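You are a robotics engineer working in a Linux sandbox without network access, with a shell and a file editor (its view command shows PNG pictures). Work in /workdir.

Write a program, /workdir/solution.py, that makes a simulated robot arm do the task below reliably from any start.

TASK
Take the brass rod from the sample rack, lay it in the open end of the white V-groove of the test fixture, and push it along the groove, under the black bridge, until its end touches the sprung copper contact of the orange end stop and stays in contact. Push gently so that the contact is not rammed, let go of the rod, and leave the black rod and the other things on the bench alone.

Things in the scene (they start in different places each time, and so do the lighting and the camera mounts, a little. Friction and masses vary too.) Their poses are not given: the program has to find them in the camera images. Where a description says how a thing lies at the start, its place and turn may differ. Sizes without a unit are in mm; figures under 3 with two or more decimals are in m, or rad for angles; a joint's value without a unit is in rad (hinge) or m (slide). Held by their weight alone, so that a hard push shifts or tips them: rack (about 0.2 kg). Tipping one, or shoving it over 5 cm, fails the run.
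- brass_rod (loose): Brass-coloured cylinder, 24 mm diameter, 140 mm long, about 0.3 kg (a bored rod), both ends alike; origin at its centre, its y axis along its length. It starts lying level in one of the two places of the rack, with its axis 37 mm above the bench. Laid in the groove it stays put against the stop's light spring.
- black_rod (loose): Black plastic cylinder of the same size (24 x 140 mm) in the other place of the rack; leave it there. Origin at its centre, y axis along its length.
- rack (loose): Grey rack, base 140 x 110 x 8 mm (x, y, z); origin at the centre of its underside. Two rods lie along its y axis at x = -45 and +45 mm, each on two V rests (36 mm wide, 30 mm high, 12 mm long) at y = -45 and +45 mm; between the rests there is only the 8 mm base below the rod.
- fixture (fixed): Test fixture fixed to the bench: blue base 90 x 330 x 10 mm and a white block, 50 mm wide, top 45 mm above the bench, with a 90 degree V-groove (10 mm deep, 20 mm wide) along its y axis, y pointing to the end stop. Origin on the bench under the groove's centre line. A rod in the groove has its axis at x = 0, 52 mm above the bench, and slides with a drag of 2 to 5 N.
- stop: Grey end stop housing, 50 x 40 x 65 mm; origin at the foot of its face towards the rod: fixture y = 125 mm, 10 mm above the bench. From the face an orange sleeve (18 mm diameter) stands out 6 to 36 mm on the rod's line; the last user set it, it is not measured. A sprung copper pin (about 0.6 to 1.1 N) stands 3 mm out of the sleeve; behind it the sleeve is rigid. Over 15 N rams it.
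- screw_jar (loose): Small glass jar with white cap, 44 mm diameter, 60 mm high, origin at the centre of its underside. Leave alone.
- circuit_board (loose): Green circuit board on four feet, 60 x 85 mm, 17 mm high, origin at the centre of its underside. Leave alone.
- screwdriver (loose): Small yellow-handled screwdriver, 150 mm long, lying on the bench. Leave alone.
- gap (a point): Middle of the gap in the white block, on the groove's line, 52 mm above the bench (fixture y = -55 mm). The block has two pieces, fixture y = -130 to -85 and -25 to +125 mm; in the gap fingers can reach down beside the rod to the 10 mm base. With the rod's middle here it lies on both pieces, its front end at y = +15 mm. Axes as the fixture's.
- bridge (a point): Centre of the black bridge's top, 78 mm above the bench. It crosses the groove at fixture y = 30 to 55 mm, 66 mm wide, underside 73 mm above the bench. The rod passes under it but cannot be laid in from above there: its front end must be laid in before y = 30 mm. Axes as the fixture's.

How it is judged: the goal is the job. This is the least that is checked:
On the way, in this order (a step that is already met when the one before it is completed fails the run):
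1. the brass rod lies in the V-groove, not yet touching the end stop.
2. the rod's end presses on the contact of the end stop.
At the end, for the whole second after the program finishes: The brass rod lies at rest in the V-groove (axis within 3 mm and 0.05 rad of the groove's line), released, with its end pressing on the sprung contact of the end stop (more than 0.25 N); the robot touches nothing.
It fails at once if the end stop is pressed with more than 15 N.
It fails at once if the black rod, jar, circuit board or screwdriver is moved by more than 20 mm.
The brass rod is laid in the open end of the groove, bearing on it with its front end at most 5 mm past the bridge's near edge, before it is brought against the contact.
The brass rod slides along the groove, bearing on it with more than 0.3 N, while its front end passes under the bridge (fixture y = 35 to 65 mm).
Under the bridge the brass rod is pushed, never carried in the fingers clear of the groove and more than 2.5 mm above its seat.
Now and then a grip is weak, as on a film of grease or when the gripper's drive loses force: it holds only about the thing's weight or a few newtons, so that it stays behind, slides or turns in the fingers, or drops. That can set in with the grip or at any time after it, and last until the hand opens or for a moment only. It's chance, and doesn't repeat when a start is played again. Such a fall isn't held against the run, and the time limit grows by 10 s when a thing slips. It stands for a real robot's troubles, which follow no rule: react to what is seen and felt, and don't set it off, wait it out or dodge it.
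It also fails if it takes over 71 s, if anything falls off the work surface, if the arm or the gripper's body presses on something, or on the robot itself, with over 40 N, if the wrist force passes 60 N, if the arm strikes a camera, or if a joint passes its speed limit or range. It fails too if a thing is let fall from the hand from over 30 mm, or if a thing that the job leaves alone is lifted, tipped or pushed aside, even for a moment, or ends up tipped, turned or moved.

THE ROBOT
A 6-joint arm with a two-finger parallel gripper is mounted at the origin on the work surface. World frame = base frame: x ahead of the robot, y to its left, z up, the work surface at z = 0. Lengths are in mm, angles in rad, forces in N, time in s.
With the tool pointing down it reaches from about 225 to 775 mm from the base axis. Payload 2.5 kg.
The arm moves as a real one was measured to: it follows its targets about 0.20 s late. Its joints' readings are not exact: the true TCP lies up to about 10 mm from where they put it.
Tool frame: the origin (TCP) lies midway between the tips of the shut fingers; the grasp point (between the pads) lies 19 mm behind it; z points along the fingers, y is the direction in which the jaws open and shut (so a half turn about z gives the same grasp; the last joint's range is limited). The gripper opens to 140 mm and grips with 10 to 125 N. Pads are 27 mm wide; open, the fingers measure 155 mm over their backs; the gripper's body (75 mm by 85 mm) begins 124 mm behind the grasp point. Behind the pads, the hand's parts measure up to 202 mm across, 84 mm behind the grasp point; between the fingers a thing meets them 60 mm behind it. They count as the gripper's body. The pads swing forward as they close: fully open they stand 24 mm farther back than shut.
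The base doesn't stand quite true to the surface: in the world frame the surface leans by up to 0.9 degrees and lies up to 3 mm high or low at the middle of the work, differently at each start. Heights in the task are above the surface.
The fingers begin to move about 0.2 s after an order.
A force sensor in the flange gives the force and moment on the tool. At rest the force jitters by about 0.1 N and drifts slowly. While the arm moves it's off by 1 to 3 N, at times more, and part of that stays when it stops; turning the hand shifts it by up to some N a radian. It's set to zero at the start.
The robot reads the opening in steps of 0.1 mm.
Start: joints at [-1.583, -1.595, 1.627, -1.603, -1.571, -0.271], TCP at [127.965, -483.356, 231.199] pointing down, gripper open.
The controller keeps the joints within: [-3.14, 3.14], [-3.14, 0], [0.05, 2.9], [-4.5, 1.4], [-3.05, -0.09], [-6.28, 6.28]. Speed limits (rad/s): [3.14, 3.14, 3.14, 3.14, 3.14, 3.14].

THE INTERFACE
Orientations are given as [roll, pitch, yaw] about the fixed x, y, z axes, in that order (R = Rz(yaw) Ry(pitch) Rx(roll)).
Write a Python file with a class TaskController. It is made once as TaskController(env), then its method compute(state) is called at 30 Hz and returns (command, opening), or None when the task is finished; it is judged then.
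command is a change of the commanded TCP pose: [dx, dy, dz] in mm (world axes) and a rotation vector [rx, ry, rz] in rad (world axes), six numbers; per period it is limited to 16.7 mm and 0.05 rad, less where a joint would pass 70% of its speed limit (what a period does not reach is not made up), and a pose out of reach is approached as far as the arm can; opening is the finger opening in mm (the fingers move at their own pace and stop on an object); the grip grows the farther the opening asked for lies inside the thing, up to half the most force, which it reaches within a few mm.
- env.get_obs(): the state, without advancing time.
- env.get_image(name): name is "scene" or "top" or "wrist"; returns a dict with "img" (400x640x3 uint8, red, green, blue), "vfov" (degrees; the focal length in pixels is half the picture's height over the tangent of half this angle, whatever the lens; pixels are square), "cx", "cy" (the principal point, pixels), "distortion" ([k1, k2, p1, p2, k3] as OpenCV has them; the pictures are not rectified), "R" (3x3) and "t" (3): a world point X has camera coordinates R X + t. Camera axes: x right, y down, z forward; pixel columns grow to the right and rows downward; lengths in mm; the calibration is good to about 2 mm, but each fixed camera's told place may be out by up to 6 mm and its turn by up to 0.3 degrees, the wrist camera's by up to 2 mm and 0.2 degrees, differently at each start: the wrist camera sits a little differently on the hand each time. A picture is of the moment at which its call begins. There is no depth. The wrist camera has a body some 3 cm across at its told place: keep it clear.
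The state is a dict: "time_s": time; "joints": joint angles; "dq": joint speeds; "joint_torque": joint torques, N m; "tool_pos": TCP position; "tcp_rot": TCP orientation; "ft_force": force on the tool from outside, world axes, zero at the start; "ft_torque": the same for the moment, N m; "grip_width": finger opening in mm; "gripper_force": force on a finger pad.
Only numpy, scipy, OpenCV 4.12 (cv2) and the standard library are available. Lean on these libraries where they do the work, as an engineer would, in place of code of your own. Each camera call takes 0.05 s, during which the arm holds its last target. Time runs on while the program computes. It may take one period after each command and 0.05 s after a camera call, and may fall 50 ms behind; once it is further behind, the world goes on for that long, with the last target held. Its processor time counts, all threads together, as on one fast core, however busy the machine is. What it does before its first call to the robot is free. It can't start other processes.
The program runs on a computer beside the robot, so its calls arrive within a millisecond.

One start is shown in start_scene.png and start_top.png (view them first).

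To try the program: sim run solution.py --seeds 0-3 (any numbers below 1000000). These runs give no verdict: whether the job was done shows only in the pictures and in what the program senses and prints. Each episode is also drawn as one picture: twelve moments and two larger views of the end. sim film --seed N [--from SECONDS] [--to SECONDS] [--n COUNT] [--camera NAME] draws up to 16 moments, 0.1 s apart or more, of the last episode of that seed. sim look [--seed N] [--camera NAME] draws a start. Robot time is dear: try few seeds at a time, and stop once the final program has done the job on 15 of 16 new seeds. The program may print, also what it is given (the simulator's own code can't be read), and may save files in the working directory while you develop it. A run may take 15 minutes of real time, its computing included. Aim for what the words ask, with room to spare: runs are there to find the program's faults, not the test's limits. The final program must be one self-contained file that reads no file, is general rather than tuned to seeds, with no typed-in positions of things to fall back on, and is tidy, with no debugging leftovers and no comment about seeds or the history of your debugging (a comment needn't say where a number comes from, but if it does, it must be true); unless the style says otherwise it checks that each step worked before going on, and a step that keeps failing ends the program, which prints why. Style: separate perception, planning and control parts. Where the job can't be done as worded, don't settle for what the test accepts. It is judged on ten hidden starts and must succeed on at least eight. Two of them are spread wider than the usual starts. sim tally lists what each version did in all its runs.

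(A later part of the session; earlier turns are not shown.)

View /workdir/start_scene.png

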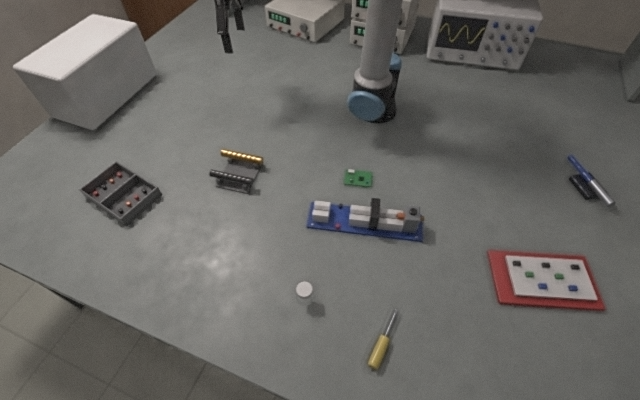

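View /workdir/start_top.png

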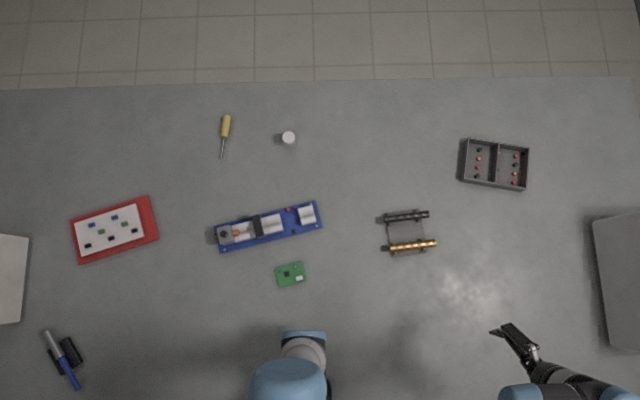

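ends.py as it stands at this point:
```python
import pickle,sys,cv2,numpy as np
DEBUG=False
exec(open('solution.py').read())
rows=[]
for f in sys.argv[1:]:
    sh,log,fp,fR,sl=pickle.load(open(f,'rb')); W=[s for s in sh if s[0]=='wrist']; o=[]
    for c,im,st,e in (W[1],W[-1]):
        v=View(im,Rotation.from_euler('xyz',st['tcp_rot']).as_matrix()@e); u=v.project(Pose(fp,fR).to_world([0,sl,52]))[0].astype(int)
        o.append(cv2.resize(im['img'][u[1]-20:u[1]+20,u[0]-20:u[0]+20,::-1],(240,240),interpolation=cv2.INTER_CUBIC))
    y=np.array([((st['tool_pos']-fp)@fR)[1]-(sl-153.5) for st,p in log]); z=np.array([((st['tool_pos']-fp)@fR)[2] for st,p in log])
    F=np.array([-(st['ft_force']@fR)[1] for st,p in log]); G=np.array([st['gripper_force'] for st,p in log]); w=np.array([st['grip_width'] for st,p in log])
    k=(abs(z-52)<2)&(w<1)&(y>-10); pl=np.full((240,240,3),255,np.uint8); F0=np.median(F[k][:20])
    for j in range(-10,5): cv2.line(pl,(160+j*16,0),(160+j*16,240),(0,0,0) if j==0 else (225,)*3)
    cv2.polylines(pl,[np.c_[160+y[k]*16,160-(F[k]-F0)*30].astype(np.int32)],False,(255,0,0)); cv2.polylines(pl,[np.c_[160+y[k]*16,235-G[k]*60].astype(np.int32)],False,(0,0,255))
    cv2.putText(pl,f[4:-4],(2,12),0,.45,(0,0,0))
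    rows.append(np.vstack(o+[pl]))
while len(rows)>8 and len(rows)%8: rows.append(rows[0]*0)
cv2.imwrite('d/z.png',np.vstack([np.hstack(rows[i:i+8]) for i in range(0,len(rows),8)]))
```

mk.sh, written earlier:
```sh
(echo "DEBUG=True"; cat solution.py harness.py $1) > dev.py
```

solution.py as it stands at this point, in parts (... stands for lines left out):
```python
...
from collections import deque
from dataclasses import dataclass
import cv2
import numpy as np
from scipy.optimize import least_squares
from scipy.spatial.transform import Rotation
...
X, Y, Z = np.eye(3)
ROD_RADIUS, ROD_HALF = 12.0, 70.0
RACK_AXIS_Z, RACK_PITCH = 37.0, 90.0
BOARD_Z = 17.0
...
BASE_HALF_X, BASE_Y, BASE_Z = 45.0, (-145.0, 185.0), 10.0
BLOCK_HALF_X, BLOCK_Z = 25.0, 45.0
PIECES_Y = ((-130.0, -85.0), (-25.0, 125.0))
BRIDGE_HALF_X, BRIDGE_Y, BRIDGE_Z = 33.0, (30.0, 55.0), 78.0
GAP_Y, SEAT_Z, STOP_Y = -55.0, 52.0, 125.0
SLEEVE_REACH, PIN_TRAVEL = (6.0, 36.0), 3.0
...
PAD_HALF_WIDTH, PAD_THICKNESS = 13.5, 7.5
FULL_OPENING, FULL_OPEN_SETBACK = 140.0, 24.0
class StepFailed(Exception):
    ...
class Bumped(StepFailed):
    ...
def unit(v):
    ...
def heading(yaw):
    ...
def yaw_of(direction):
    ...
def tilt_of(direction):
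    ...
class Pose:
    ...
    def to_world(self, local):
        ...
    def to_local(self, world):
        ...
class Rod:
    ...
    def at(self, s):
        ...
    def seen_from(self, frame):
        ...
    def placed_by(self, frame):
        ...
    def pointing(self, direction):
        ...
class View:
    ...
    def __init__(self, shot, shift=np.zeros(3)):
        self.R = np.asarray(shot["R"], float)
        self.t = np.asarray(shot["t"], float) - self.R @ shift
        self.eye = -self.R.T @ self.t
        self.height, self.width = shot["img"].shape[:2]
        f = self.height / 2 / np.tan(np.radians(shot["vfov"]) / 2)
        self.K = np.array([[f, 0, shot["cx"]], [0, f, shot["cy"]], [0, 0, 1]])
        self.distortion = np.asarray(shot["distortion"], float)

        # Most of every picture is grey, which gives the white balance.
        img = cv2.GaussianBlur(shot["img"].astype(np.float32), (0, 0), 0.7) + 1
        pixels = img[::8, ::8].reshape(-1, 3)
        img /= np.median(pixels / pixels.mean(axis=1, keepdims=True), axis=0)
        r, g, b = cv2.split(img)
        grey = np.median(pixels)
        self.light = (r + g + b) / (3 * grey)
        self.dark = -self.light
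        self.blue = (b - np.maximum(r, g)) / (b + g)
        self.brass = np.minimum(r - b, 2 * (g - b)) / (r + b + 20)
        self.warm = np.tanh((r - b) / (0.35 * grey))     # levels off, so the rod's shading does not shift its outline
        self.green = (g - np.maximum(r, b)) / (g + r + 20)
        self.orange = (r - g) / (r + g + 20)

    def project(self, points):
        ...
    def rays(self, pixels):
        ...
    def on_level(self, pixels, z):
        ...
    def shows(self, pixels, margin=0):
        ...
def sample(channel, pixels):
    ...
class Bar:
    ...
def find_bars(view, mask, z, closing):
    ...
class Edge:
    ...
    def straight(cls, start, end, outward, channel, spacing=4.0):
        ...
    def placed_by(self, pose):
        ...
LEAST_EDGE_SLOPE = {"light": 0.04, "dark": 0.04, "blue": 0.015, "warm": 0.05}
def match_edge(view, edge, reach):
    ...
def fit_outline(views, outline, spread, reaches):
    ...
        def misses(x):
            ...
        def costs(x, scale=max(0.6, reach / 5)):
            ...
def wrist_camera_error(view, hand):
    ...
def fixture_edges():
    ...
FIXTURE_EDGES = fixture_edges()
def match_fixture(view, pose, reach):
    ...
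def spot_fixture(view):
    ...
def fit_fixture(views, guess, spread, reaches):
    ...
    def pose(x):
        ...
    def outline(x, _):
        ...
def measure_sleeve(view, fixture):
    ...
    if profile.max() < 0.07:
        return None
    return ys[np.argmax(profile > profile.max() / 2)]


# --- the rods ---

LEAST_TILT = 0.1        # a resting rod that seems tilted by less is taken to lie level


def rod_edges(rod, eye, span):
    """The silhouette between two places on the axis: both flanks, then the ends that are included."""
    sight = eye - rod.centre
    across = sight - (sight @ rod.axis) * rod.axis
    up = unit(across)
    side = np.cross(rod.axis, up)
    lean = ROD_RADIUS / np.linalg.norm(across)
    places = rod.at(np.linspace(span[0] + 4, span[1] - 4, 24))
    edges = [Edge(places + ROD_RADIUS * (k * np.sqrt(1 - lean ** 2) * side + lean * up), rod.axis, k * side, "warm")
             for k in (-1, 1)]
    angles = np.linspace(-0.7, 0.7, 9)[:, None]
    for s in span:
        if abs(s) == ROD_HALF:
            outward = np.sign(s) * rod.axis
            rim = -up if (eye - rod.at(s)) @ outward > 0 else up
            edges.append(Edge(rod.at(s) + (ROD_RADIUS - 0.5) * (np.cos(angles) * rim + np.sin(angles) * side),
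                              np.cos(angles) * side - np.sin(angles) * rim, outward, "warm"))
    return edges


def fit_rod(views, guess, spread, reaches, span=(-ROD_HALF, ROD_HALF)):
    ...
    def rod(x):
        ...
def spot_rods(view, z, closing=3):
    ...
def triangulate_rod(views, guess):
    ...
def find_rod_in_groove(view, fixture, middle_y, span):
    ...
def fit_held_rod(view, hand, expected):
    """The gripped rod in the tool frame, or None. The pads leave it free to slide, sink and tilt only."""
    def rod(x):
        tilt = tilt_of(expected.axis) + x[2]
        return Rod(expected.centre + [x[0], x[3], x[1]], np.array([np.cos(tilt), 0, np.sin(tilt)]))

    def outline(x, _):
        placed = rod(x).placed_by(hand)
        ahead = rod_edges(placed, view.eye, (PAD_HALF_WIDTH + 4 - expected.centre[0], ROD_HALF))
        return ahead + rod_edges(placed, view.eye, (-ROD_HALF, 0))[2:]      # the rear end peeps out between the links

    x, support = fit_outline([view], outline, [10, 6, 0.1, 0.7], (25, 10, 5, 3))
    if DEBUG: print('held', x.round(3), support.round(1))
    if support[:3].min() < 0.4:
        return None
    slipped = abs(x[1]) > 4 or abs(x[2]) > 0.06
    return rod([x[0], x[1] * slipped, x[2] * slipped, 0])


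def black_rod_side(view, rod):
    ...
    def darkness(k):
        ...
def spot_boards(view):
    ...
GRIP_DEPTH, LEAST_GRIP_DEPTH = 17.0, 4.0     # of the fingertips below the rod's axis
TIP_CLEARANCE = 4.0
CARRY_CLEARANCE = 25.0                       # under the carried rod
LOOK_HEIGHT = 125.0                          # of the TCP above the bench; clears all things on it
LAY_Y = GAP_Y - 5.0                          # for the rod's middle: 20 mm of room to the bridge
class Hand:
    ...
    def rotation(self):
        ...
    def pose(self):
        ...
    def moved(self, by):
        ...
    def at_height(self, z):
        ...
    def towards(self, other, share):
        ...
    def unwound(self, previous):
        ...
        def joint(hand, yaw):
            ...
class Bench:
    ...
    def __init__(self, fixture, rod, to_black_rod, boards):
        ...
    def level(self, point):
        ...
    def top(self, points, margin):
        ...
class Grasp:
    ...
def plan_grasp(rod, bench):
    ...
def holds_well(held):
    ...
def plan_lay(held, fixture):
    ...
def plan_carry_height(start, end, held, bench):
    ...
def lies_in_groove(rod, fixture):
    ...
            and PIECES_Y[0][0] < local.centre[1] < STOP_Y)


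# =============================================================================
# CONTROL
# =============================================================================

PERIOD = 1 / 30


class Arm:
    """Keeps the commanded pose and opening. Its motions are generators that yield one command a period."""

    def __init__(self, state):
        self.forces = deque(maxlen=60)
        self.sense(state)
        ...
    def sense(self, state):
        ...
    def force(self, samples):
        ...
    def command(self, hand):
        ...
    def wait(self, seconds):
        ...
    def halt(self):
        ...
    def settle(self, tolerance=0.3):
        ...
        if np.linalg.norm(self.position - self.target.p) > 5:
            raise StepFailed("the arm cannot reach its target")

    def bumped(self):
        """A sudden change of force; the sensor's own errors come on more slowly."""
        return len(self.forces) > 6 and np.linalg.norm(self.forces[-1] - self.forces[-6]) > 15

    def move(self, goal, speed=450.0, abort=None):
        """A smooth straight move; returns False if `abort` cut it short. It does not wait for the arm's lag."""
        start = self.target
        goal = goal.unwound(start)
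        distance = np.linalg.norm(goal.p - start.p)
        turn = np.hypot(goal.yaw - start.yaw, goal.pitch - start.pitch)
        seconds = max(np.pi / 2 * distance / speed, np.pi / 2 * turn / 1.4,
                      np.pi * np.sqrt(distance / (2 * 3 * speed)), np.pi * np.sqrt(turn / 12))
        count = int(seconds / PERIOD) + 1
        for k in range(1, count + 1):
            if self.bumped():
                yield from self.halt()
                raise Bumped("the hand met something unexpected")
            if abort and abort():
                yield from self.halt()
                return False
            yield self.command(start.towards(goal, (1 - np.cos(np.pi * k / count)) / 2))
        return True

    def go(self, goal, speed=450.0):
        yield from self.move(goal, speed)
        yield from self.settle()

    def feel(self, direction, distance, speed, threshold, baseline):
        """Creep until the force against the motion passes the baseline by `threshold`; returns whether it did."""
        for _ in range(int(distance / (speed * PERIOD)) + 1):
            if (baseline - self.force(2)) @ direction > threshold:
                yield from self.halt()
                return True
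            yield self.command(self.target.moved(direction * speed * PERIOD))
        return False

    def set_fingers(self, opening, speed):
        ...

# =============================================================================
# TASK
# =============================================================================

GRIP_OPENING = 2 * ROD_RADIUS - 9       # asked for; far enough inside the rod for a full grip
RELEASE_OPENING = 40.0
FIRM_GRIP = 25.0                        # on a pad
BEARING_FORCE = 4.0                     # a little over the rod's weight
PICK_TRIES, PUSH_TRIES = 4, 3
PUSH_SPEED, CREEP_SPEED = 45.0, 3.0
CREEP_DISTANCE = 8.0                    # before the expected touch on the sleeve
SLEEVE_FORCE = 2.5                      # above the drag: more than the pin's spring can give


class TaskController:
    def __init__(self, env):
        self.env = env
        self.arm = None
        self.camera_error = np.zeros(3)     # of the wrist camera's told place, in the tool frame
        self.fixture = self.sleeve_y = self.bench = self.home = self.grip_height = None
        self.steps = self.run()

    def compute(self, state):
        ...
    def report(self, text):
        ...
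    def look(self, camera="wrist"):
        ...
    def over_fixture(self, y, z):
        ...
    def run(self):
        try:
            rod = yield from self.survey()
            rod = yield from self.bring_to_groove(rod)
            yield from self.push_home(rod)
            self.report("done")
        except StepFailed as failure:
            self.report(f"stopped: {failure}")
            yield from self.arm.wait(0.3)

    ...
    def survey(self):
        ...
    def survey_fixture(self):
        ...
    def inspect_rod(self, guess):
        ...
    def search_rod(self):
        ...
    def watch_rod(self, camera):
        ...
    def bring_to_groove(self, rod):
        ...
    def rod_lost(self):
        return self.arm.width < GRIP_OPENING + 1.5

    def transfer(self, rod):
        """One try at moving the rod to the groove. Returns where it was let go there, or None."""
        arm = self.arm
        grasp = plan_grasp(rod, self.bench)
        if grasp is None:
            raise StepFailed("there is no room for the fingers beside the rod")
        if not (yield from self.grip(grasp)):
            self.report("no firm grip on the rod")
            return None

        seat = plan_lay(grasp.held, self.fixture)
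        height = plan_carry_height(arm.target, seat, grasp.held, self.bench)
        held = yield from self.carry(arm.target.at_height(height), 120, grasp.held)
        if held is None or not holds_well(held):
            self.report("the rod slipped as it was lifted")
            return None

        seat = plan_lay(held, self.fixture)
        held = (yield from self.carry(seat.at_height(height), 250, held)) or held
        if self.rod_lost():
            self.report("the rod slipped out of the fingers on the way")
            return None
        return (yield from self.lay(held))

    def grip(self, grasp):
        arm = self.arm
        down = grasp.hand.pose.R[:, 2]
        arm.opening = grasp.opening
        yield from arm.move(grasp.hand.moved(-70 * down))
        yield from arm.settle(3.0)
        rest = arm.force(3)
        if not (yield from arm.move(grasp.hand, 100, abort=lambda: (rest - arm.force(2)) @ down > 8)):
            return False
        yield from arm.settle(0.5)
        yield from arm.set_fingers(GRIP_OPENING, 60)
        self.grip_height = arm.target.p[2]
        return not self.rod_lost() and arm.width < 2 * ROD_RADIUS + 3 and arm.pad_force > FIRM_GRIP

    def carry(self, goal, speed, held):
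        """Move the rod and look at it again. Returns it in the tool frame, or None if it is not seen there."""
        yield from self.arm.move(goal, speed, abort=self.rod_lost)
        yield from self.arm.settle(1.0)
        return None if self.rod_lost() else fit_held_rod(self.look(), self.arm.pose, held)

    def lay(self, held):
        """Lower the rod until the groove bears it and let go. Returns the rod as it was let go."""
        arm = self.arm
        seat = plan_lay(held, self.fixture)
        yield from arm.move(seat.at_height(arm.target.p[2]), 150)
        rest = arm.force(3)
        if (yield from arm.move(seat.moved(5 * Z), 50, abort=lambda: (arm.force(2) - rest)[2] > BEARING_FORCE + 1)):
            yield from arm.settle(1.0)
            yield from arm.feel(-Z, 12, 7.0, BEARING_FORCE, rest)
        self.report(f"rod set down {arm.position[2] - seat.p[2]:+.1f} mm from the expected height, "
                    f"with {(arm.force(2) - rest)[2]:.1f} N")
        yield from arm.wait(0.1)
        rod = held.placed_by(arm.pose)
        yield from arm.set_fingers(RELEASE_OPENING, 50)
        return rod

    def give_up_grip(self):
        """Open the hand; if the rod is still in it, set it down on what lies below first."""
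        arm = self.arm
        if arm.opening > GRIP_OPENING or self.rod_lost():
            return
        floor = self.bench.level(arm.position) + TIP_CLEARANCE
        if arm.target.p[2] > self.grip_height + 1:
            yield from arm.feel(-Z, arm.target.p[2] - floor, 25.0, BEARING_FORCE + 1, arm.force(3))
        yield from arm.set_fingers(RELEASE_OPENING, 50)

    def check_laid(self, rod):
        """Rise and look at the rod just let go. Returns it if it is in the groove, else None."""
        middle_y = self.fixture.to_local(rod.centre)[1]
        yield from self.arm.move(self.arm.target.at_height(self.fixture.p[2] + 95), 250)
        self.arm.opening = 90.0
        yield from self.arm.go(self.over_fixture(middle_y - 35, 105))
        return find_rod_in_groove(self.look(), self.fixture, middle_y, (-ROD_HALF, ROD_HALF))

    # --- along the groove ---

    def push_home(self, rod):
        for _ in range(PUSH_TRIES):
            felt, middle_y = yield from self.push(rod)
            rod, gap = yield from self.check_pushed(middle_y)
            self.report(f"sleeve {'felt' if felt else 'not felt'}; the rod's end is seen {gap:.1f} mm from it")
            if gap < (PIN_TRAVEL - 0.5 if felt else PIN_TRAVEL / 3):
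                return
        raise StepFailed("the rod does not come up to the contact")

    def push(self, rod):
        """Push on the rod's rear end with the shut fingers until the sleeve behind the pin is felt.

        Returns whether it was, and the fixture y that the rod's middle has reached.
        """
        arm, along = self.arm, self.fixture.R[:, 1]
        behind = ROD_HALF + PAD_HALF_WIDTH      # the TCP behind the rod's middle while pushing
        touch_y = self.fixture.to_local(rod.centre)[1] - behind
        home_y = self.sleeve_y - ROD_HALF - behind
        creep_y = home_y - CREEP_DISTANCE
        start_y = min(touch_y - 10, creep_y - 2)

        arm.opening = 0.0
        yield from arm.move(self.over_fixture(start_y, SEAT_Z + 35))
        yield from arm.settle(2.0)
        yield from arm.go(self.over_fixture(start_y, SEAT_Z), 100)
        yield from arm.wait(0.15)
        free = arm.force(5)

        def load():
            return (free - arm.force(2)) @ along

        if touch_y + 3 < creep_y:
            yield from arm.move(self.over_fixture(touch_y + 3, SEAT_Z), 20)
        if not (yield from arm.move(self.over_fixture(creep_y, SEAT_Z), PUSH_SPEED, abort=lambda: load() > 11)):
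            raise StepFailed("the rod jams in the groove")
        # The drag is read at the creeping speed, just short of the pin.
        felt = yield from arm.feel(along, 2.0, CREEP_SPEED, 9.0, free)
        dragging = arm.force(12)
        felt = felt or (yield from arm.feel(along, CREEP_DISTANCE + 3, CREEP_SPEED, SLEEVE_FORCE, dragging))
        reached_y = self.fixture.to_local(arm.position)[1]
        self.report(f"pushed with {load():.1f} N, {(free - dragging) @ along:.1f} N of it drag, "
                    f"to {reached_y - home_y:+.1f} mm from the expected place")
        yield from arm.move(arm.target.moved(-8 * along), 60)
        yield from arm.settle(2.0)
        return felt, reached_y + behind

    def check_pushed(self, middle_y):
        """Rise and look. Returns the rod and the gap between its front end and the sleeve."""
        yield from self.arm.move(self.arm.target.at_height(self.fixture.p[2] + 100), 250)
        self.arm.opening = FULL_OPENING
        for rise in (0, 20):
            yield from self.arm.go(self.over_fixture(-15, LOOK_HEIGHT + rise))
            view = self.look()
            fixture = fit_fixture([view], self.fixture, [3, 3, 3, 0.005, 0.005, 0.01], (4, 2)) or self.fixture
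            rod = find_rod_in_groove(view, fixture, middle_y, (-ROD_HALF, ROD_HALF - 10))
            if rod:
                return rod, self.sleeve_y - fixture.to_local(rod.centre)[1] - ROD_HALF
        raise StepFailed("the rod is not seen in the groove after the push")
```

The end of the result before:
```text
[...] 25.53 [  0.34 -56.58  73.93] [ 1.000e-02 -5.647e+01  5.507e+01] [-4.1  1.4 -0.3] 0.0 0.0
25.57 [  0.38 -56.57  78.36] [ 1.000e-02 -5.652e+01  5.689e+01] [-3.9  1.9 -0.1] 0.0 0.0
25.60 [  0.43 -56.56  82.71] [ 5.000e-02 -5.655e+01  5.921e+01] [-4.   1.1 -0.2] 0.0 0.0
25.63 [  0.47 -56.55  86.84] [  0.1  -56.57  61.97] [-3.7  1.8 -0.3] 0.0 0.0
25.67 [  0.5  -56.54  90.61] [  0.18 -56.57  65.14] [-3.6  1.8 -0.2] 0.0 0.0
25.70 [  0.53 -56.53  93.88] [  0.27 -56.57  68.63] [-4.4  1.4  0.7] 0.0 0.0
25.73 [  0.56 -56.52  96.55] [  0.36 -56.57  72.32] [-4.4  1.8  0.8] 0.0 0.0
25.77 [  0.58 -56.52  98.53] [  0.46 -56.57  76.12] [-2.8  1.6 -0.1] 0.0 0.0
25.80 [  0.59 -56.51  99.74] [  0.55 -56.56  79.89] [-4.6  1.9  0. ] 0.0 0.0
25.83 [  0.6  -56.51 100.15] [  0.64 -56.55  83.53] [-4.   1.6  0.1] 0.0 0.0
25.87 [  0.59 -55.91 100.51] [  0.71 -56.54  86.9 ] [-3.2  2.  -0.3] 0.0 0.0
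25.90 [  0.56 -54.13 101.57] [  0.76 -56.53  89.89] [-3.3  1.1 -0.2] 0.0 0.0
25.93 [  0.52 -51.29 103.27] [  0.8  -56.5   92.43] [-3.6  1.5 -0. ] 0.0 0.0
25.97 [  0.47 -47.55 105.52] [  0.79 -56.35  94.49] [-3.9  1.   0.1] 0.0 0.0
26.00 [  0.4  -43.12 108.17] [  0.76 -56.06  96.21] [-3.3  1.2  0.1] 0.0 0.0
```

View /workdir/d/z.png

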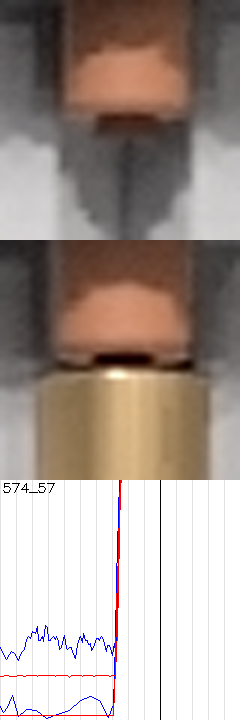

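```bash
cd /workdir; python3 - <<'E'
s=open('solution.py').read()
def rep(a,b):
    global s
    assert s.count(a)==1,(a,s.count(a))
    s=s.replace(a,b)
rep("        self.warm = np.tanh((r - b) / (0.35 * grey))     # levels off, so the rod's shading does not shift its outline\n",
    "        # This one levels off both ways, so that neither the rod's shading nor the blue base shifts its outline.\n        self.warm = np.maximum(np.tanh((r - b) / (0.35 * grey)), -0.15)\n")
rep("places + ROD_RADIUS * (k","places + (ROD_RADIUS - DARK_RIM) * (k")
rep("LEAST_TILT = 0.1 ","DARK_RIM = 0.3          # of the rod's flanks, too dark to show their colour\nLEAST_TILT = 0.1 ")
rep("""    slipped = abs(x[1]) > 4 or abs(x[2]) > 0.06
""","""    # The rear end's height is measured well, the front end's only roughly, by its width.
    slipped = abs(x[1] - ROD_HALF * x[2]) > 4 or abs(x[1] + ROD_HALF * x[2]) > 10
""")
a=s.index("    def move(self, goal"); b=s.index("    def go(")
s=s[:a]+'''    def move(self, goal, speed=450.0, abort=None):
        """A smooth straight move; returns False if `abort` cut it short. It does not wait for the arm's lag."""
        start = self.target
        goal = goal.unwound(start)
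        way = goal.p - start.p
        distance = np.linalg.norm(way)
        rising = way[2] > 0.9 * distance        # leaves contacts behind, so it is neither watched nor taken back
        turn = np.hypot(goal.yaw - start.yaw, goal.pitch - start.pitch)
        seconds = max(np.pi / 2 * distance / speed, np.pi * np.sqrt(distance / (6 * speed)),
                      np.pi / 2 * turn / TURN_SPEED, np.pi * np.sqrt(turn / (8 * TURN_SPEED)))
        count = int(seconds / PERIOD) + 1
        for k in range(1, count + 1):
            if not rising and self.bumped():
                yield from self.halt()
                raise Bumped("the hand met something unexpected")
            if abort and abort():
                if not rising:
                    yield from self.halt()
                return False
            yield self.command(start.towards(goal, (1 - np.cos(np.pi * k / count)) / 2))
        return True

'''+s[b:]
rep("PERIOD = 1 / 30\n","PERIOD = 1 / 30\nTURN_SPEED = 1.4\n")
rep('''    def feel(self, direction, distance, speed, threshold, baseline):
        """Creep until the force against the motion passes the baseline by `threshold`; returns whether it did."""
        for _ in range(int(distance / (speed * PERIOD)) + 1):
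            if (baseline - self.force(2)) @ direction > threshold:''','''    def feel(self, direction, distance, speed, threshold, baseline, abort=None):
        """Creep until the force against the motion passes the baseline by `threshold`, or until `abort`.

        Returns whether it was stopped before the end of the distance.
        """
        for _ in range(int(distance / (speed * PERIOD)) + 1):
            if (baseline - self.force(2)) @ direction > threshold or (abort and abort()):''')
rep("FIRM_GRIP = 25.0 ","FIRM_GRIP = 40.0 ")
rep("""        held = yield from self.carry(arm.target.at_height(height), 120, grasp.held)
        if held is None or not holds_well(held):
            self.report("the rod slipped as it was lifted")
            return None

        seat = plan_lay(held, self.fixture)
        held = (yield from self.carry(seat.at_height(height), 250, held)) or held
""","""        lifted = yield from arm.move(arm.target.at_height(height), 90, abort=self.grip_weak)
        held = (yield from self.see_held(grasp.held)) if lifted else None
        if held is None or self.grip_weak() or not holds_well(held):
            self.report("the grip gave way as the rod was lifted")
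            return None

        seat = plan_lay(held, self.fixture)
        yield from arm.move(seat.at_height(height + max(0, held.centre[2] - grasp.held.centre[2])), 250, self.rod_lost)
        held = (yield from self.see_held(held)) or held
""")
rep("""        return self.arm.width < GRIP_OPENING + 1.5
""","""        return self.arm.width < GRIP_OPENING + 2.5

    def grip_weak(self):
        return self.rod_lost() or self.arm.pad_force < FIRM_GRIP
""")
rep("not self.rod_lost() and arm.width < 2 * ROD_RADIUS + 3 and arm.pad_force > FIRM_GRIP","not self.grip_weak() and arm.width < 2 * ROD_RADIUS + 2")
rep('''    def carry(self, goal, speed, held):
        """Move the rod and look at it again. Returns it in the tool frame, or None if it is not seen there."""
        yield from self.arm.move(goal, speed, abort=self.rod_lost)
''','''    def see_held(self, held):
        """Look at the rod in the fingers. Returns it in the tool frame, or None if it is not seen there."""
''')
rep("""        if (yield from arm.move(seat.moved(5 * Z), 50, abort=lambda: (arm.force(2) - rest)[2] > BEARING_FORCE + 1)):
            yield from arm.settle(1.0)
            yield from arm.feel(-Z, 12, 7.0, BEARING_FORCE, rest)
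""","""        if not (yield from arm.feel(-Z, arm.target.p[2] - seat.p[2] - 4, LOWER_SPEED, BEARING_FORCE, rest, self.rod_lost)):
            yield from arm.feel(-Z, 11, LOWER_SPEED / 3, BEARING_FORCE, rest, self.rod_lost)
""")
a=s.index("        floor = self.bench.level(arm.position)"); b=s.index("    def check_laid")
s=s[:a]+'''        yield from arm.settle(1.0)
        floor = self.bench.level(arm.position) + TIP_CLEARANCE
        if np.linalg.norm((arm.position - self.gripped_at)[:2]) < 5:
            floor = self.gripped_at[2]
        yield from arm.feel(-Z, arm.target.p[2] - floor, LOWER_SPEED, BEARING_FORCE + 1, arm.force(3), self.rod_lost)
        yield from arm.set_fingers(RELEASE_OPENING, 50)

'''+s[b:]
rep("self.grip_height = arm.target.p[2]","self.gripped_at = arm.target.p"); rep("self.grip_height = None","self.gripped_at = None")
rep("PUSH_SPEED, CREEP_SPEED = 45.0, 3.0","LOWER_SPEED, PUSH_SPEED, CREEP_SPEED = 13.0, 45.0, 3.0")
open('solution.py','w').write(s)
E
cat > t1.py <<'E'

_T2=TaskController
class TaskController(_T2):
    def push(s,rod):
        arm=s.arm; f0=arm.feel; along=s.fixture.R[:,1]; side=s.fixture.R[:,0]
        def feel(d,dist,sp,th,base,abort=None):
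            r=yield from f0(d,dist,sp,th,base,abort)
            pos=lambda: s.fixture.to_local(arm.position)[1]-(s.sleeve_y-153.5)
            if th==SLEEVE_FORCE and pos()<-1.5:
                for name,v in (('up',Z),('side',side),('other',-side),('down',-Z)):
                    yield from arm.move(arm.target.moved(1.5*v),6); yield from arm.wait(.2)
                    yield from f0(d,4,2,4,base)
                    print(name,arm.time,pos())
                    yield from arm.move(arm.target.moved(-1.5*v),6)
                    if pos()>-1: break
            return r
        arm.feel=feel
        r=yield from super().push(rod)
        arm.feel=f0
        return r
E
sh mk.sh t1.py; sim run dev.py --seeds 2 | grep -v -e bars -e spot -e '  sleeve 0' -e 'fixture \[';  python3 ends.py d/r_574_57.pkl
```

View /workdir/d/z.png

```text
seed 2: ran (37.18 s)
  peaks (forces smoothed over 0.04 s; joint_speed as a share of its limit): {'wrist_N': 8.56, 'joint_speed': 0.34}
  printed:
    fingers [-2.71 -1.06 -1.2 ] [1. 1. 0. 1. 1. 1.]
      3.5 s  fixture at [574.8  57.9   3.8], sleeve stands out 17.8 mm
    rod [ 591.13 -226.27   41.11] [ 1.25 -0.93  6.06] [0.51 3.5 ] [1. 1. 1. 1. 1. 1. 1. 1.]
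    rod [ 591.11 -226.22   41.38] [0.04 0.01 0.28] [0.   0.26] [1. 1. 1. 1. 1. 1. 1. 1.]
    rod [ 591.1  -226.19   41.81] [0.03 0.02 0.42] [ 0.04 -0.01] [1. 1. 1. 1. 1. 1. 1. 1.]
      6.1 s  rod at [ 591.1 -226.2   41.8], tilted -0.00 rad
    held [-0.635  0.756 -0.037 -0.244] [1.  1.  1.  0.4]
    held [-0.098  2.635 -0.012  0.008] [1.  1.  1.  0.4]
     14.6 s  rod set down +3.2 mm from the expected height, with 8.5 N
    rod [5.5925e+02 2.5000e-01 5.6030e+01] [0.36 0.64 0.43] [-0.1  -0.05] [1. 1. 1. 1.]
     16.9 s  the rod lies in the groove
    up 26.7 -2.5091689315663146
    side 28.8333 -2.5131295406282206
    other 31.0 -2.490611608774138
    down 33.1333 -2.5199295069243135
     33.8 s  pushed with 1.9 N, 2.1 N of it drag, to -2.8 mm from the expected place
    rod [582.77  92.35  56.11] [1.16 0.03 0.09] [-0.05  0.  ] [0.8 0.8 1. ]
     35.8 s  sleeve felt; the rod's end is seen 1.6 mm from it
     35.8 s  done
    d/r_574_57.pkl
seed 2 drawn, picture: /workdir/pics/film_13_2.png
1 run
```

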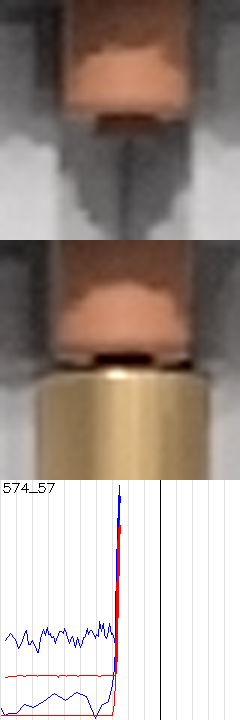

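```bash
cd /workdir; cp d/r_574_57.pkl d/k_574_57.pkl; cat > t1.py <<'E'

_T2=TaskController
class TaskController(_T2):
    def run(s):
        arm=s.arm
        s.camera_error = wrist_camera_error(s.look(), arm.pose)
        s.fixture=spot_fixture(s.look('top'))
        yield from s.survey_fixture()
        arm.opening=0; y=s.sleeve_y-13.5
        yield from arm.go(s.over_fixture(y-10,110)); s.look()
        yield from arm.go(s.over_fixture(y-10,50),60)
        yield from arm.wait(.3); b=arm.force(8); along=s.fixture.R[:,1]
        for i in range(40):
            r=yield from arm.feel(along,.3,2.5,4,b)
            print('%.2f %.2f %.2f'%(s.fixture.to_local(arm.position)[1]-y,(b-arm.force(3))@along,arm.pad_force))
            if r: break
        yield from arm.go(s.over_fixture(y-10,50),60)
E
sh mk.sh t1.py; sim run dev.py --seeds 2 | tail -28
```

```text
    -8.81 -0.13 0.00
    -8.48 -0.10 0.00
    -8.15 -0.14 0.00
    -7.81 0.13 0.00
    -7.48 0.10 0.00
    -7.15 0.12 0.00
    -6.81 -0.14 0.00
    -6.48 -0.02 0.00
    -6.15 0.08 0.00
    -5.81 0.36 0.00
    -5.48 0.49 0.00
    -5.14 0.09 0.00
    -4.82 0.24 0.00
    -4.48 0.30 0.00
    -4.15 0.30 0.00
    -3.81 0.08 0.00
    -3.48 0.50 0.00
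    -3.15 0.37 0.00
    -2.82 0.22 0.00
    -2.48 0.34 0.00
    -2.14 0.34 0.00
    -1.83 0.69 0.24
    -1.73 2.24 1.20
    -1.65 4.22 2.16
    -1.63 4.73 2.40
    d/r_574_57.pkl
seed 2 drawn, picture: /workdir/pics/film_14_2.png
1 run
```

```bash
cd /workdir; python3 - <<'E'
s=open('solution.py').read()
def rep(a,b):
    global s
    assert s.count(a)==1,(a,s.count(a))
    s=s.replace(a,b)
a=s.index("    def push_home"); b=s.index("    def check_pushed")
s=s[:a]+'''    def push_home(self, rod):
        for _ in range(PUSH_TRIES):
            felt, middle_y = yield from self.push(rod)
            rod, seen_gap = yield from self.check_pushed(middle_y)
            gap = self.sleeve_y - middle_y - ROD_HALF
            self.report(f"the rod's end is {gap:.1f} mm from the sleeve by touch, {seen_gap:.1f} mm by sight")
            if felt and seen_gap < PIN_TRAVEL / 2:
                return
            if felt and max(gap, seen_gap) < PIN_TRAVEL + 1 and seen_gap < gap + 1.5:
                self.report("warning: the rod rests against the contact, but its pin gave little or not at all")
                return
        raise StepFailed("the rod does not come up to the contact")

    def push(self, rod):
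        """Push on the rod's rear end with the shut fingers until the sleeve behind the pin is felt.

        Returns whether a firm stop was felt, and the fixture y that the rod's middle has reached.
        """
        arm, along = self.arm, self.fixture.R[:, 1]
        behind = ROD_HALF + PAD_HALF_WIDTH      # the TCP behind the rod's middle while pushing
        touch_y = self.fixture.to_local(rod.centre)[1] - behind
        home_y = self.sleeve_y - ROD_HALF - behind
        creep_y = home_y - CREEP_DISTANCE
        start_y = min(touch_y - 10, creep_y - 2)

        arm.opening = 0.0
        yield from arm.move(self.over_fixture(start_y, SEAT_Z + 35))
        yield from arm.settle(2.0)
        yield from arm.go(self.over_fixture(start_y, SEAT_Z), 100)
        yield from arm.wait(0.15)
        free = arm.force(5)

        def load():
            return (free - arm.force(2)) @ along

        def hand_y():
            return self.fixture.to_local(arm.position)[1]

        if touch_y + 3 < creep_y:
            yield from arm.move(self.over_fixture(touch_y + 3, SEAT_Z), 20)
        if not (yield from arm.move(self.over_fixture(creep_y, SEAT_Z), PUSH_SPEED, abort=lambda: load() > JAM_FORCE)):
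            yield from arm.move(arm.target.moved(-8 * along), 60)
            raise StepFailed("the rod jams in the groove")

        # The drag is read at the creeping speed, just short of the pin.
        felt = yield from arm.feel(along, 2.0, CREEP_SPEED, JAM_FORCE - 2, free)
        drag = arm.force(12)
        felt = felt or (yield from arm.feel(along, CREEP_DISTANCE + 3, CREEP_SPEED, SLEEVE_FORCE, drag))
        if felt and hand_y() < home_y - PIN_TRAVEL / 2 and load() < JAM_FORCE - 3:
            # Short of the sleeve, so it may only be a rough spot.
            felt = yield from arm.feel(along, CREEP_DISTANCE, CREEP_SPEED, 2 * SLEEVE_FORCE, drag)
        middle_y = hand_y() + behind
        self.report(f"pushed with {load():.1f} N, {(free - drag) @ along:.1f} N of it drag")

        yield from arm.move(arm.target.moved(-1.5 * along), 5)      # unload slowly, so that the rod does not spring back
        yield from arm.move(arm.target.moved(-7 * along), 60)
        yield from arm.settle(3.0)
        return felt, middle_y

'''+s[b:]
rep("SLEEVE_FORCE = 2.5 ","JAM_FORCE = 11.0\nSLEEVE_FORCE = 2.5 ")
rep("""            yield from self.push_home(rod)
            self.report("done")""","""            yield from self.push_home(rod)
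            self.report("finished")""")
open('solution.py','w').write(s)
E
mkdir -p d/old; mv d/r_* d/old; sh mk.sh; sim run dev.py --seeds 6-11 | grep -v -e bars -e spot -e '  sleeve 0' -e 'fixture \[' -e 'rod \[' -e drawn;  python3 ends.py $(ls -tr d/r_*.pkl)
```

View /workdir/d/z.png

```text
seed 6: ran (32.18 s)
  peaks (forces smoothed over 0.04 s; joint_speed as a share of its limit): {'wrist_N': 6.16, 'joint_speed': 0.29}
  printed:
    fingers [-1.17 -0.9  -2.08] [1. 1. 1. 1. 1. 1.]
      3.6 s  fixture at [545.6  93.7   7.2], sleeve stands out 13.8 mm
      6.6 s  rod at [ 570.9 -298.8   45.4], tilted -0.00 rad
    held [-0.778  3.019  0.013  0.083] [1.  1.  1.  0.4]
    held [0.016 4.559 0.044 0.423] [1.  1.  1.  0.4]
     16.2 s  rod set down +1.3 mm from the expected height, with 7.8 N
     18.5 s  the rod lies in the groove
     28.2 s  pushed with 5.1 N, 1.5 N of it drag
     30.8 s  the rod's end is -1.1 mm from the sleeve by touch, -1.6 mm by sight
     30.8 s  finished
    d/r_545_93.pkl
seed 7: ran (31.95 s)
  peaks (forces smoothed over 0.04 s; joint_speed as a share of its limit): {'wrist_N': 6.0, 'joint_speed': 0.28}
  printed:
    fingers [-1.29 -1.79 -1.62] [1.   1.   1.   1.   1.   0.33]
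      3.5 s  fixture at [607.5  56.7   8. ], sleeve stands out 19.8 mm
      6.7 s  rod at [ 504.8 -392.9   40.4], tilted -0.00 rad
    held [-0.612  1.843 -0.011 -0.083] [1.  1.  1.  0.6]
    held [-0.014  4.18   0.031  0.152] [1.  1.  1.  0.6]
     16.7 s  rod set down +1.4 mm from the expected height, with 7.0 N
     19.0 s  the rod lies in the groove
     27.9 s  pushed with 6.5 N, 2.9 N of it drag
     30.6 s  the rod's end is 0.6 mm from the sleeve by touch, -1.2 mm by sight
     30.6 s  finished
    d/r_607_56.pkl
seed 8: ran (33.52 s)
  peaks (forces smoothed over 0.04 s; joint_speed as a share of its limit): {'wrist_N': 5.21, 'joint_speed': 0.27}
  printed:
    fingers [-1.91 -2.34 -1.86] [1.   1.   0.   1.   1.   0.33]
      3.9 s  fixture at [447.6 104.1   3.4], sleeve stands out 24.0 mm
      7.2 s  rod at [ 535.9 -401.5   43.7], tilted -0.00 rad
    held [-0.287  2.866  0.026  0.539] [1.  1.  1.  0.6]
    held [-0.638  7.879  0.11   0.93 ] [1.  1.  1.  0.4]
     18.1 s  rod set down -1.1 mm from the expected height, with 4.6 N
     20.4 s  the rod lies in the groove
     29.5 s  pushed with 5.4 N, 2.0 N of it drag
     32.2 s  the rod's end is -0.1 mm from the sleeve by touch, -0.6 mm by sight
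     32.2 s  finished
    d/r_447_104.pkl
seed 9: ran (31.55 s)
  peaks (forces smoothed over 0.04 s; joint_speed as a share of its limit): {'wrist_N': 6.69, 'joint_speed': 0.29}
  printed:
    fingers [-1.   -0.6  -0.95] [1. 1. 1. 1. 1. 1.]
      3.9 s  fixture at [606.6 148.4   3. ], sleeve stands out 13.2 mm
      6.6 s  rod at [ 593.2 -187.2   42.8], tilted -0.00 rad
    held [-0.681  2.868  0.019  0.149] [1.  1.  1.  0.4]
    held [-0.01   3.183  0.027  0.261] [1.  1.  1.  0.4]
     15.8 s  rod set down +1.2 mm from the expected height, with 7.4 N
     18.1 s  the rod lies in the groove
     27.6 s  pushed with 5.7 N, 2.3 N of it drag
     30.2 s  the rod's end is -0.3 mm from the sleeve by touch, -1.7 mm by sight
     30.2 s  finished
    d/r_606_148.pkl
seed 10: ran (32.45 s)
  peaks (forces smoothed over 0.04 s; joint_speed as a share of its limit): {'wrist_N': 7.7, 'joint_speed': 0.27}
  printed:
    fingers [-2.21 -2.79  0.45] [1. 1. 1. 1. 1. 1.]
      3.5 s  fixture at [521.1  45.6   7.4], sleeve stands out 9.5 mm
      6.6 s  rod at [ 522.1 -396.5   44.8], tilted -0.00 rad
    held [-0.875  1.419 -0.023 -0.134] [1.  1.  1.  0.6]
    held [0.113 2.876 0.004 0.012] [1.  1.  1.  0.6]
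     16.4 s  rod set down +1.9 mm from the expected height, with 8.3 N
     18.6 s  the rod lies in the groove
     28.5 s  pushed with 5.5 N, 1.7 N of it drag
     31.1 s  the rod's end is -1.0 mm from the sleeve by touch, -1.9 mm by sight
     31.1 s  finished
    d/r_521_45.pkl
seed 11: ran (31.72 s)
  peaks (forces smoothed over 0.04 s; joint_speed as a share of its limit): {'wrist_N': 8.29, 'joint_speed': 0.29}
  printed:
    fingers [-2.71 -0.75 -0.28] [1. 1. 1. 1. 1. 1.]
      3.4 s  fixture at [515.1  11.8   1.6], sleeve stands out 13.2 mm
      6.3 s  rod at [ 413.3 -348.5   40.4], tilted -0.00 rad
    held [-0.868  2.756  0.012 -0.058] [1.  1.  1.  0.4]
    held [0.144 4.873 0.052 0.532] [1.  0.9 1.  0.4]
     15.9 s  rod set down +0.3 mm from the expected height, with 8.7 N
     18.2 s  the rod lies in the groove
     27.7 s  pushed with 6.1 N, 3.0 N of it drag
     30.4 s  the rod's end is -0.5 mm from the sleeve by touch, -2.0 mm by sight
     30.4 s  finished
    d/r_515_11.pkl
6 run
```

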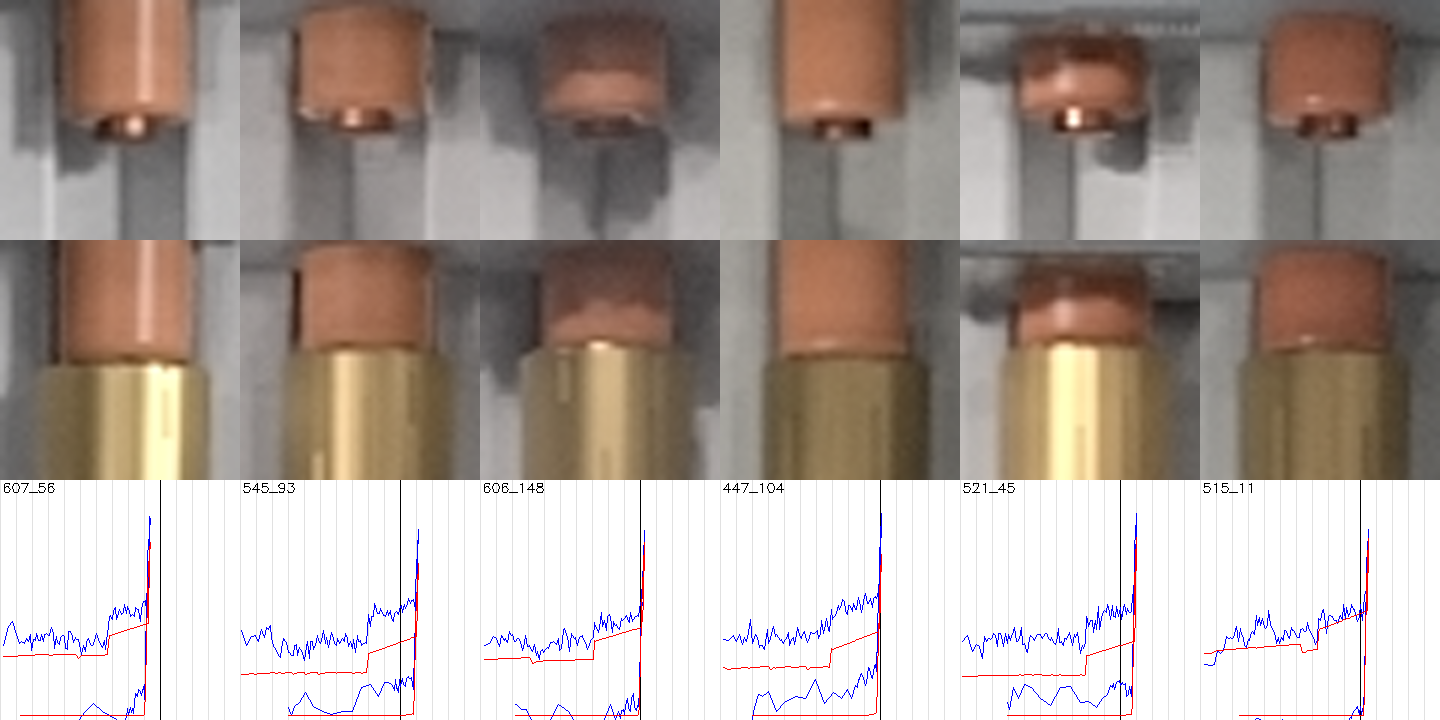

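```bash
cd /workdir; python3 - <<'E'
s=open('solution.py').read()
def rep(a,b):
    global s
    assert s.count(a)==1,(a,s.count(a))
    s=s.replace(a,b)
rep("ROD_HALF * x[2]) > 10","ROD_HALF * x[2]) > 20")
rep('''            if felt and seen_gap < PIN_TRAVEL / 2:
                return
            if felt and max(gap, seen_gap) < PIN_TRAVEL + 1 and seen_gap < gap + 1.5:
                self.report("warning: the rod rests against the contact, but its pin gave little or not at all")
                return
''','''            if felt and gap < PIN_TRAVEL + 1 and seen_gap < max(gap, 0) + 1.5:
                if gap > PIN_TRAVEL * 0.6:
                    self.report("warning: the rod rests against the contact, but its pin gave little or not at all")
                return
''')
open('solution.py','w').write(s)
E
cat > t2.py <<'E'

_T2=TaskController
class TaskController(_T2):
    n=0
    def tamper(s,out):
        a=s.arm
        if s.n==0 and s.gripped_at is not None and a.pad_force>40:
            far=np.linalg.norm((a.position-s.gripped_at)[:2]); togo=np.linalg.norm((a.position-s.fixture.to_world([0,-60,0]))[:2])
            if COND: s.n=1; print('TAMPER',a.time,far,togo)
        if 0<s.n<=NN:
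            s.n+=1; return out[0],OPEN
        return out
E
t(){ (echo "NN=$3;OPEN=$4"; sed "s/COND/$2/" t2.py) > t3.py; sh mk.sh t3.py; sim run dev.py --seeds $1 | grep -v -e spot -e '  sleeve 0' -e 'fixture \[' -e 'rod \[' -e fingers.\\[; }
t 12 "far>110" 5 28; t 13 "togo<110" 5 28; t 14 "far>5" 5 28
```

```text
seed 12: ran (43.03 s)
  peaks (forces smoothed over 0.04 s; joint_speed as a share of its limit): {'wrist_N': 8.0, 'joint_speed': 0.38}
  printed:
    bars [(array([ 603., -247.,   37.]), 141, 34), (array([ 603., -247.,   37.]), 149, 37)]
      3.5 s  fixture at [452.2 197.4   3.4], sleeve stands out 23.0 mm
    bars [(array([ 602., -260.,   37.]), 150, 26), (array([ 602., -260.,   37.]), 152, 28)]
    bars [(array([ 601., -259.,   37.]), 151, 26), (array([ 601., -260.,   37.]), 153, 28)]
      6.7 s  rod at [ 603.6 -256.7   48.6], tilted -0.00 rad
    held [-4.260e-01  2.308e+00 -2.000e-03  1.980e-01] [1.  1.  1.  0.6]
    TAMPER 12.1 110.31275687522434 317.14141211199166
     13.1 s  the rod slipped out of the fingers on the way
    bars [(array([ 607., -111.,   33.]), 139, 26), (array([ 606., -112.,   33.]), 142, 29)]
    bars [(array([ 607., -112.,   33.]), 140, 26), (array([ 607., -112.,   33.]), 142, 29)]
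    bars [(array([ 607., -116.,   33.]), 147, 24), (array([ 607., -117.,   33.]), 149, 26)]
    bars [(array([ 610., -117.,   33.]), 143, 24), (array([ 609., -118.,   33.]), 147, 25)]
     17.1 s  rod at [ 610.9 -117.    22.2], tilted -0.00 rad
    held [-0.422  2.157 -0.012  0.31 ] [1.  1.  1.  0.6]
    held [0.311 4.483 0.032 0.494] [1.  1.  1.  0.7]
     27.8 s  rod set down +1.7 mm from the expected height, with 8.7 N
     30.0 s  the rod lies in the groove
     39.0 s  pushed with 5.1 N, 1.4 N of it drag
     41.7 s  the rod's end is 0.0 mm from the sleeve by touch, -0.9 mm by sight
     41.7 s  finished
    d/r_452_197.pkl
seed 12 drawn, picture: /workdir/pics/film_21_12.png
1 run
seed 13: ran (19.87 s)
  peaks (forces smoothed over 0.04 s; joint_speed as a share of its limit): {'wrist_N': 5.86, 'joint_speed': 0.3}
  printed:
    bars [(array([ 484., -177.,   37.]), 142, 27), (array([ 483., -177.,   37.]), 149, 31)]
      3.6 s  fixture at [615.  115.1   4.7], sleeve stands out 24.8 mm
    bars [(array([ 477., -187.,   37.]), 148, 24), (array([ 477., -187.,   37.]), 150, 26)]
    bars [(array([ 478., -188.,   37.]), 148, 24), (array([ 477., -187.,   37.]), 149, 26)]
      6.3 s  rod at [ 478.4 -184.4   42.2], tilted -0.00 rad
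    held [-0.682  1.347 -0.012 -0.178] [1.  1.  1.  0.4]
    TAMPER 11.8 162.55248407444438 109.58725727666915
     12.7 s  the rod slipped out of the fingers on the way
    bars [(array([786., -52.,  35.]), 109, 29), (array([786., -52.,  35.]), 105, 26)]
    bars [(array([821., -75.,  35.]), 136, 30), (array([821., -74.,  35.]), 132, 28)]
    bars [(array([829., -75.,  35.]), 139, 26), (array([829., -75.,  35.]), 146, 32)]
    bars [(array([834., -78.,  35.]), 143, 27), (array([834., -79.,  35.]), 150, 30)]
    bars [(array([830., -76.,  35.]), 138, 27), (array([831., -75.,  35.]), 146, 32)]
    bars [(array([834., -78.,  35.]), 143, 27), (array([834., -79.,  35.]), 150, 30)]
     18.2 s  stopped: the brass rod is lost
    d/r_615_115.pkl
seed 13 drawn, picture: /workdir/pics/film_22_13.png
1 run
seed 14: ran (45.0 s)
  peaks (forces smoothed over 0.04 s; joint_speed as a share of its limit): {'wrist_N': 6.57, 'joint_speed': 0.32}
  printed:
    bars [(array([ 696., -177.,   37.]), 146, 31), (array([ 696., -177.,   37.]), 154, 34)]
      4.0 s  fixture at [536.6 148.    4.1], sleeve stands out 21.5 mm
    bars [(array([ 696., -193.,   37.]), 149, 24), (array([ 696., -193.,   37.]), 151, 28)]
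    bars [(array([ 697., -192.,   37.]), 149, 25), (array([ 697., -192.,   37.]), 152, 28)]
      6.8 s  rod at [ 695.  -188.6   46.5], tilted -0.00 rad
    held [-7.860e-01  1.398e+00  1.000e-03 -2.100e-01] [1.  1.  1.  0.4]
    TAMPER 11.3333 6.063319633729018 307.7502192664409
     12.3 s  the rod slipped out of the fingers on the way
    bars [(array([ 675., -162.,   34.]), 144, 26), (array([ 675., -162.,   34.]), 146, 29)]
    bars [(array([ 675., -162.,   34.]), 144, 26), (array([ 675., -162.,   34.]), 146, 29)]
    bars [(array([ 675., -162.,   34.]), 144, 25), (array([ 675., -162.,   34.]), 146, 27)]
    bars [(array([ 675., -161.,   34.]), 144, 26), (array([ 675., -162.,   34.]), 147, 30)]
     16.2 s  rod at [ 675.6 -161.4   41.4], tilted 0.21 rad
    held [ 2.855 -2.553 -0.025 -0.21 ] [1.  1.  1.  0.8]
    held [-0.071 -1.384 -0.002 -0.036] [0.8 1.  1.  0.8]
     30.2 s  rod set down -1.5 mm from the expected height, with 7.4 N
     32.3 s  the rod lies in the groove
     41.0 s  pushed with 4.9 N, 1.7 N of it drag
     43.6 s  the rod's end is 0.0 mm from the sleeve by touch, -1.3 mm by sight
     43.6 s  finished
    d/r_536_148.pkl
seed 14 drawn, picture: /workdir/pics/film_23_14.png
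1 run
```

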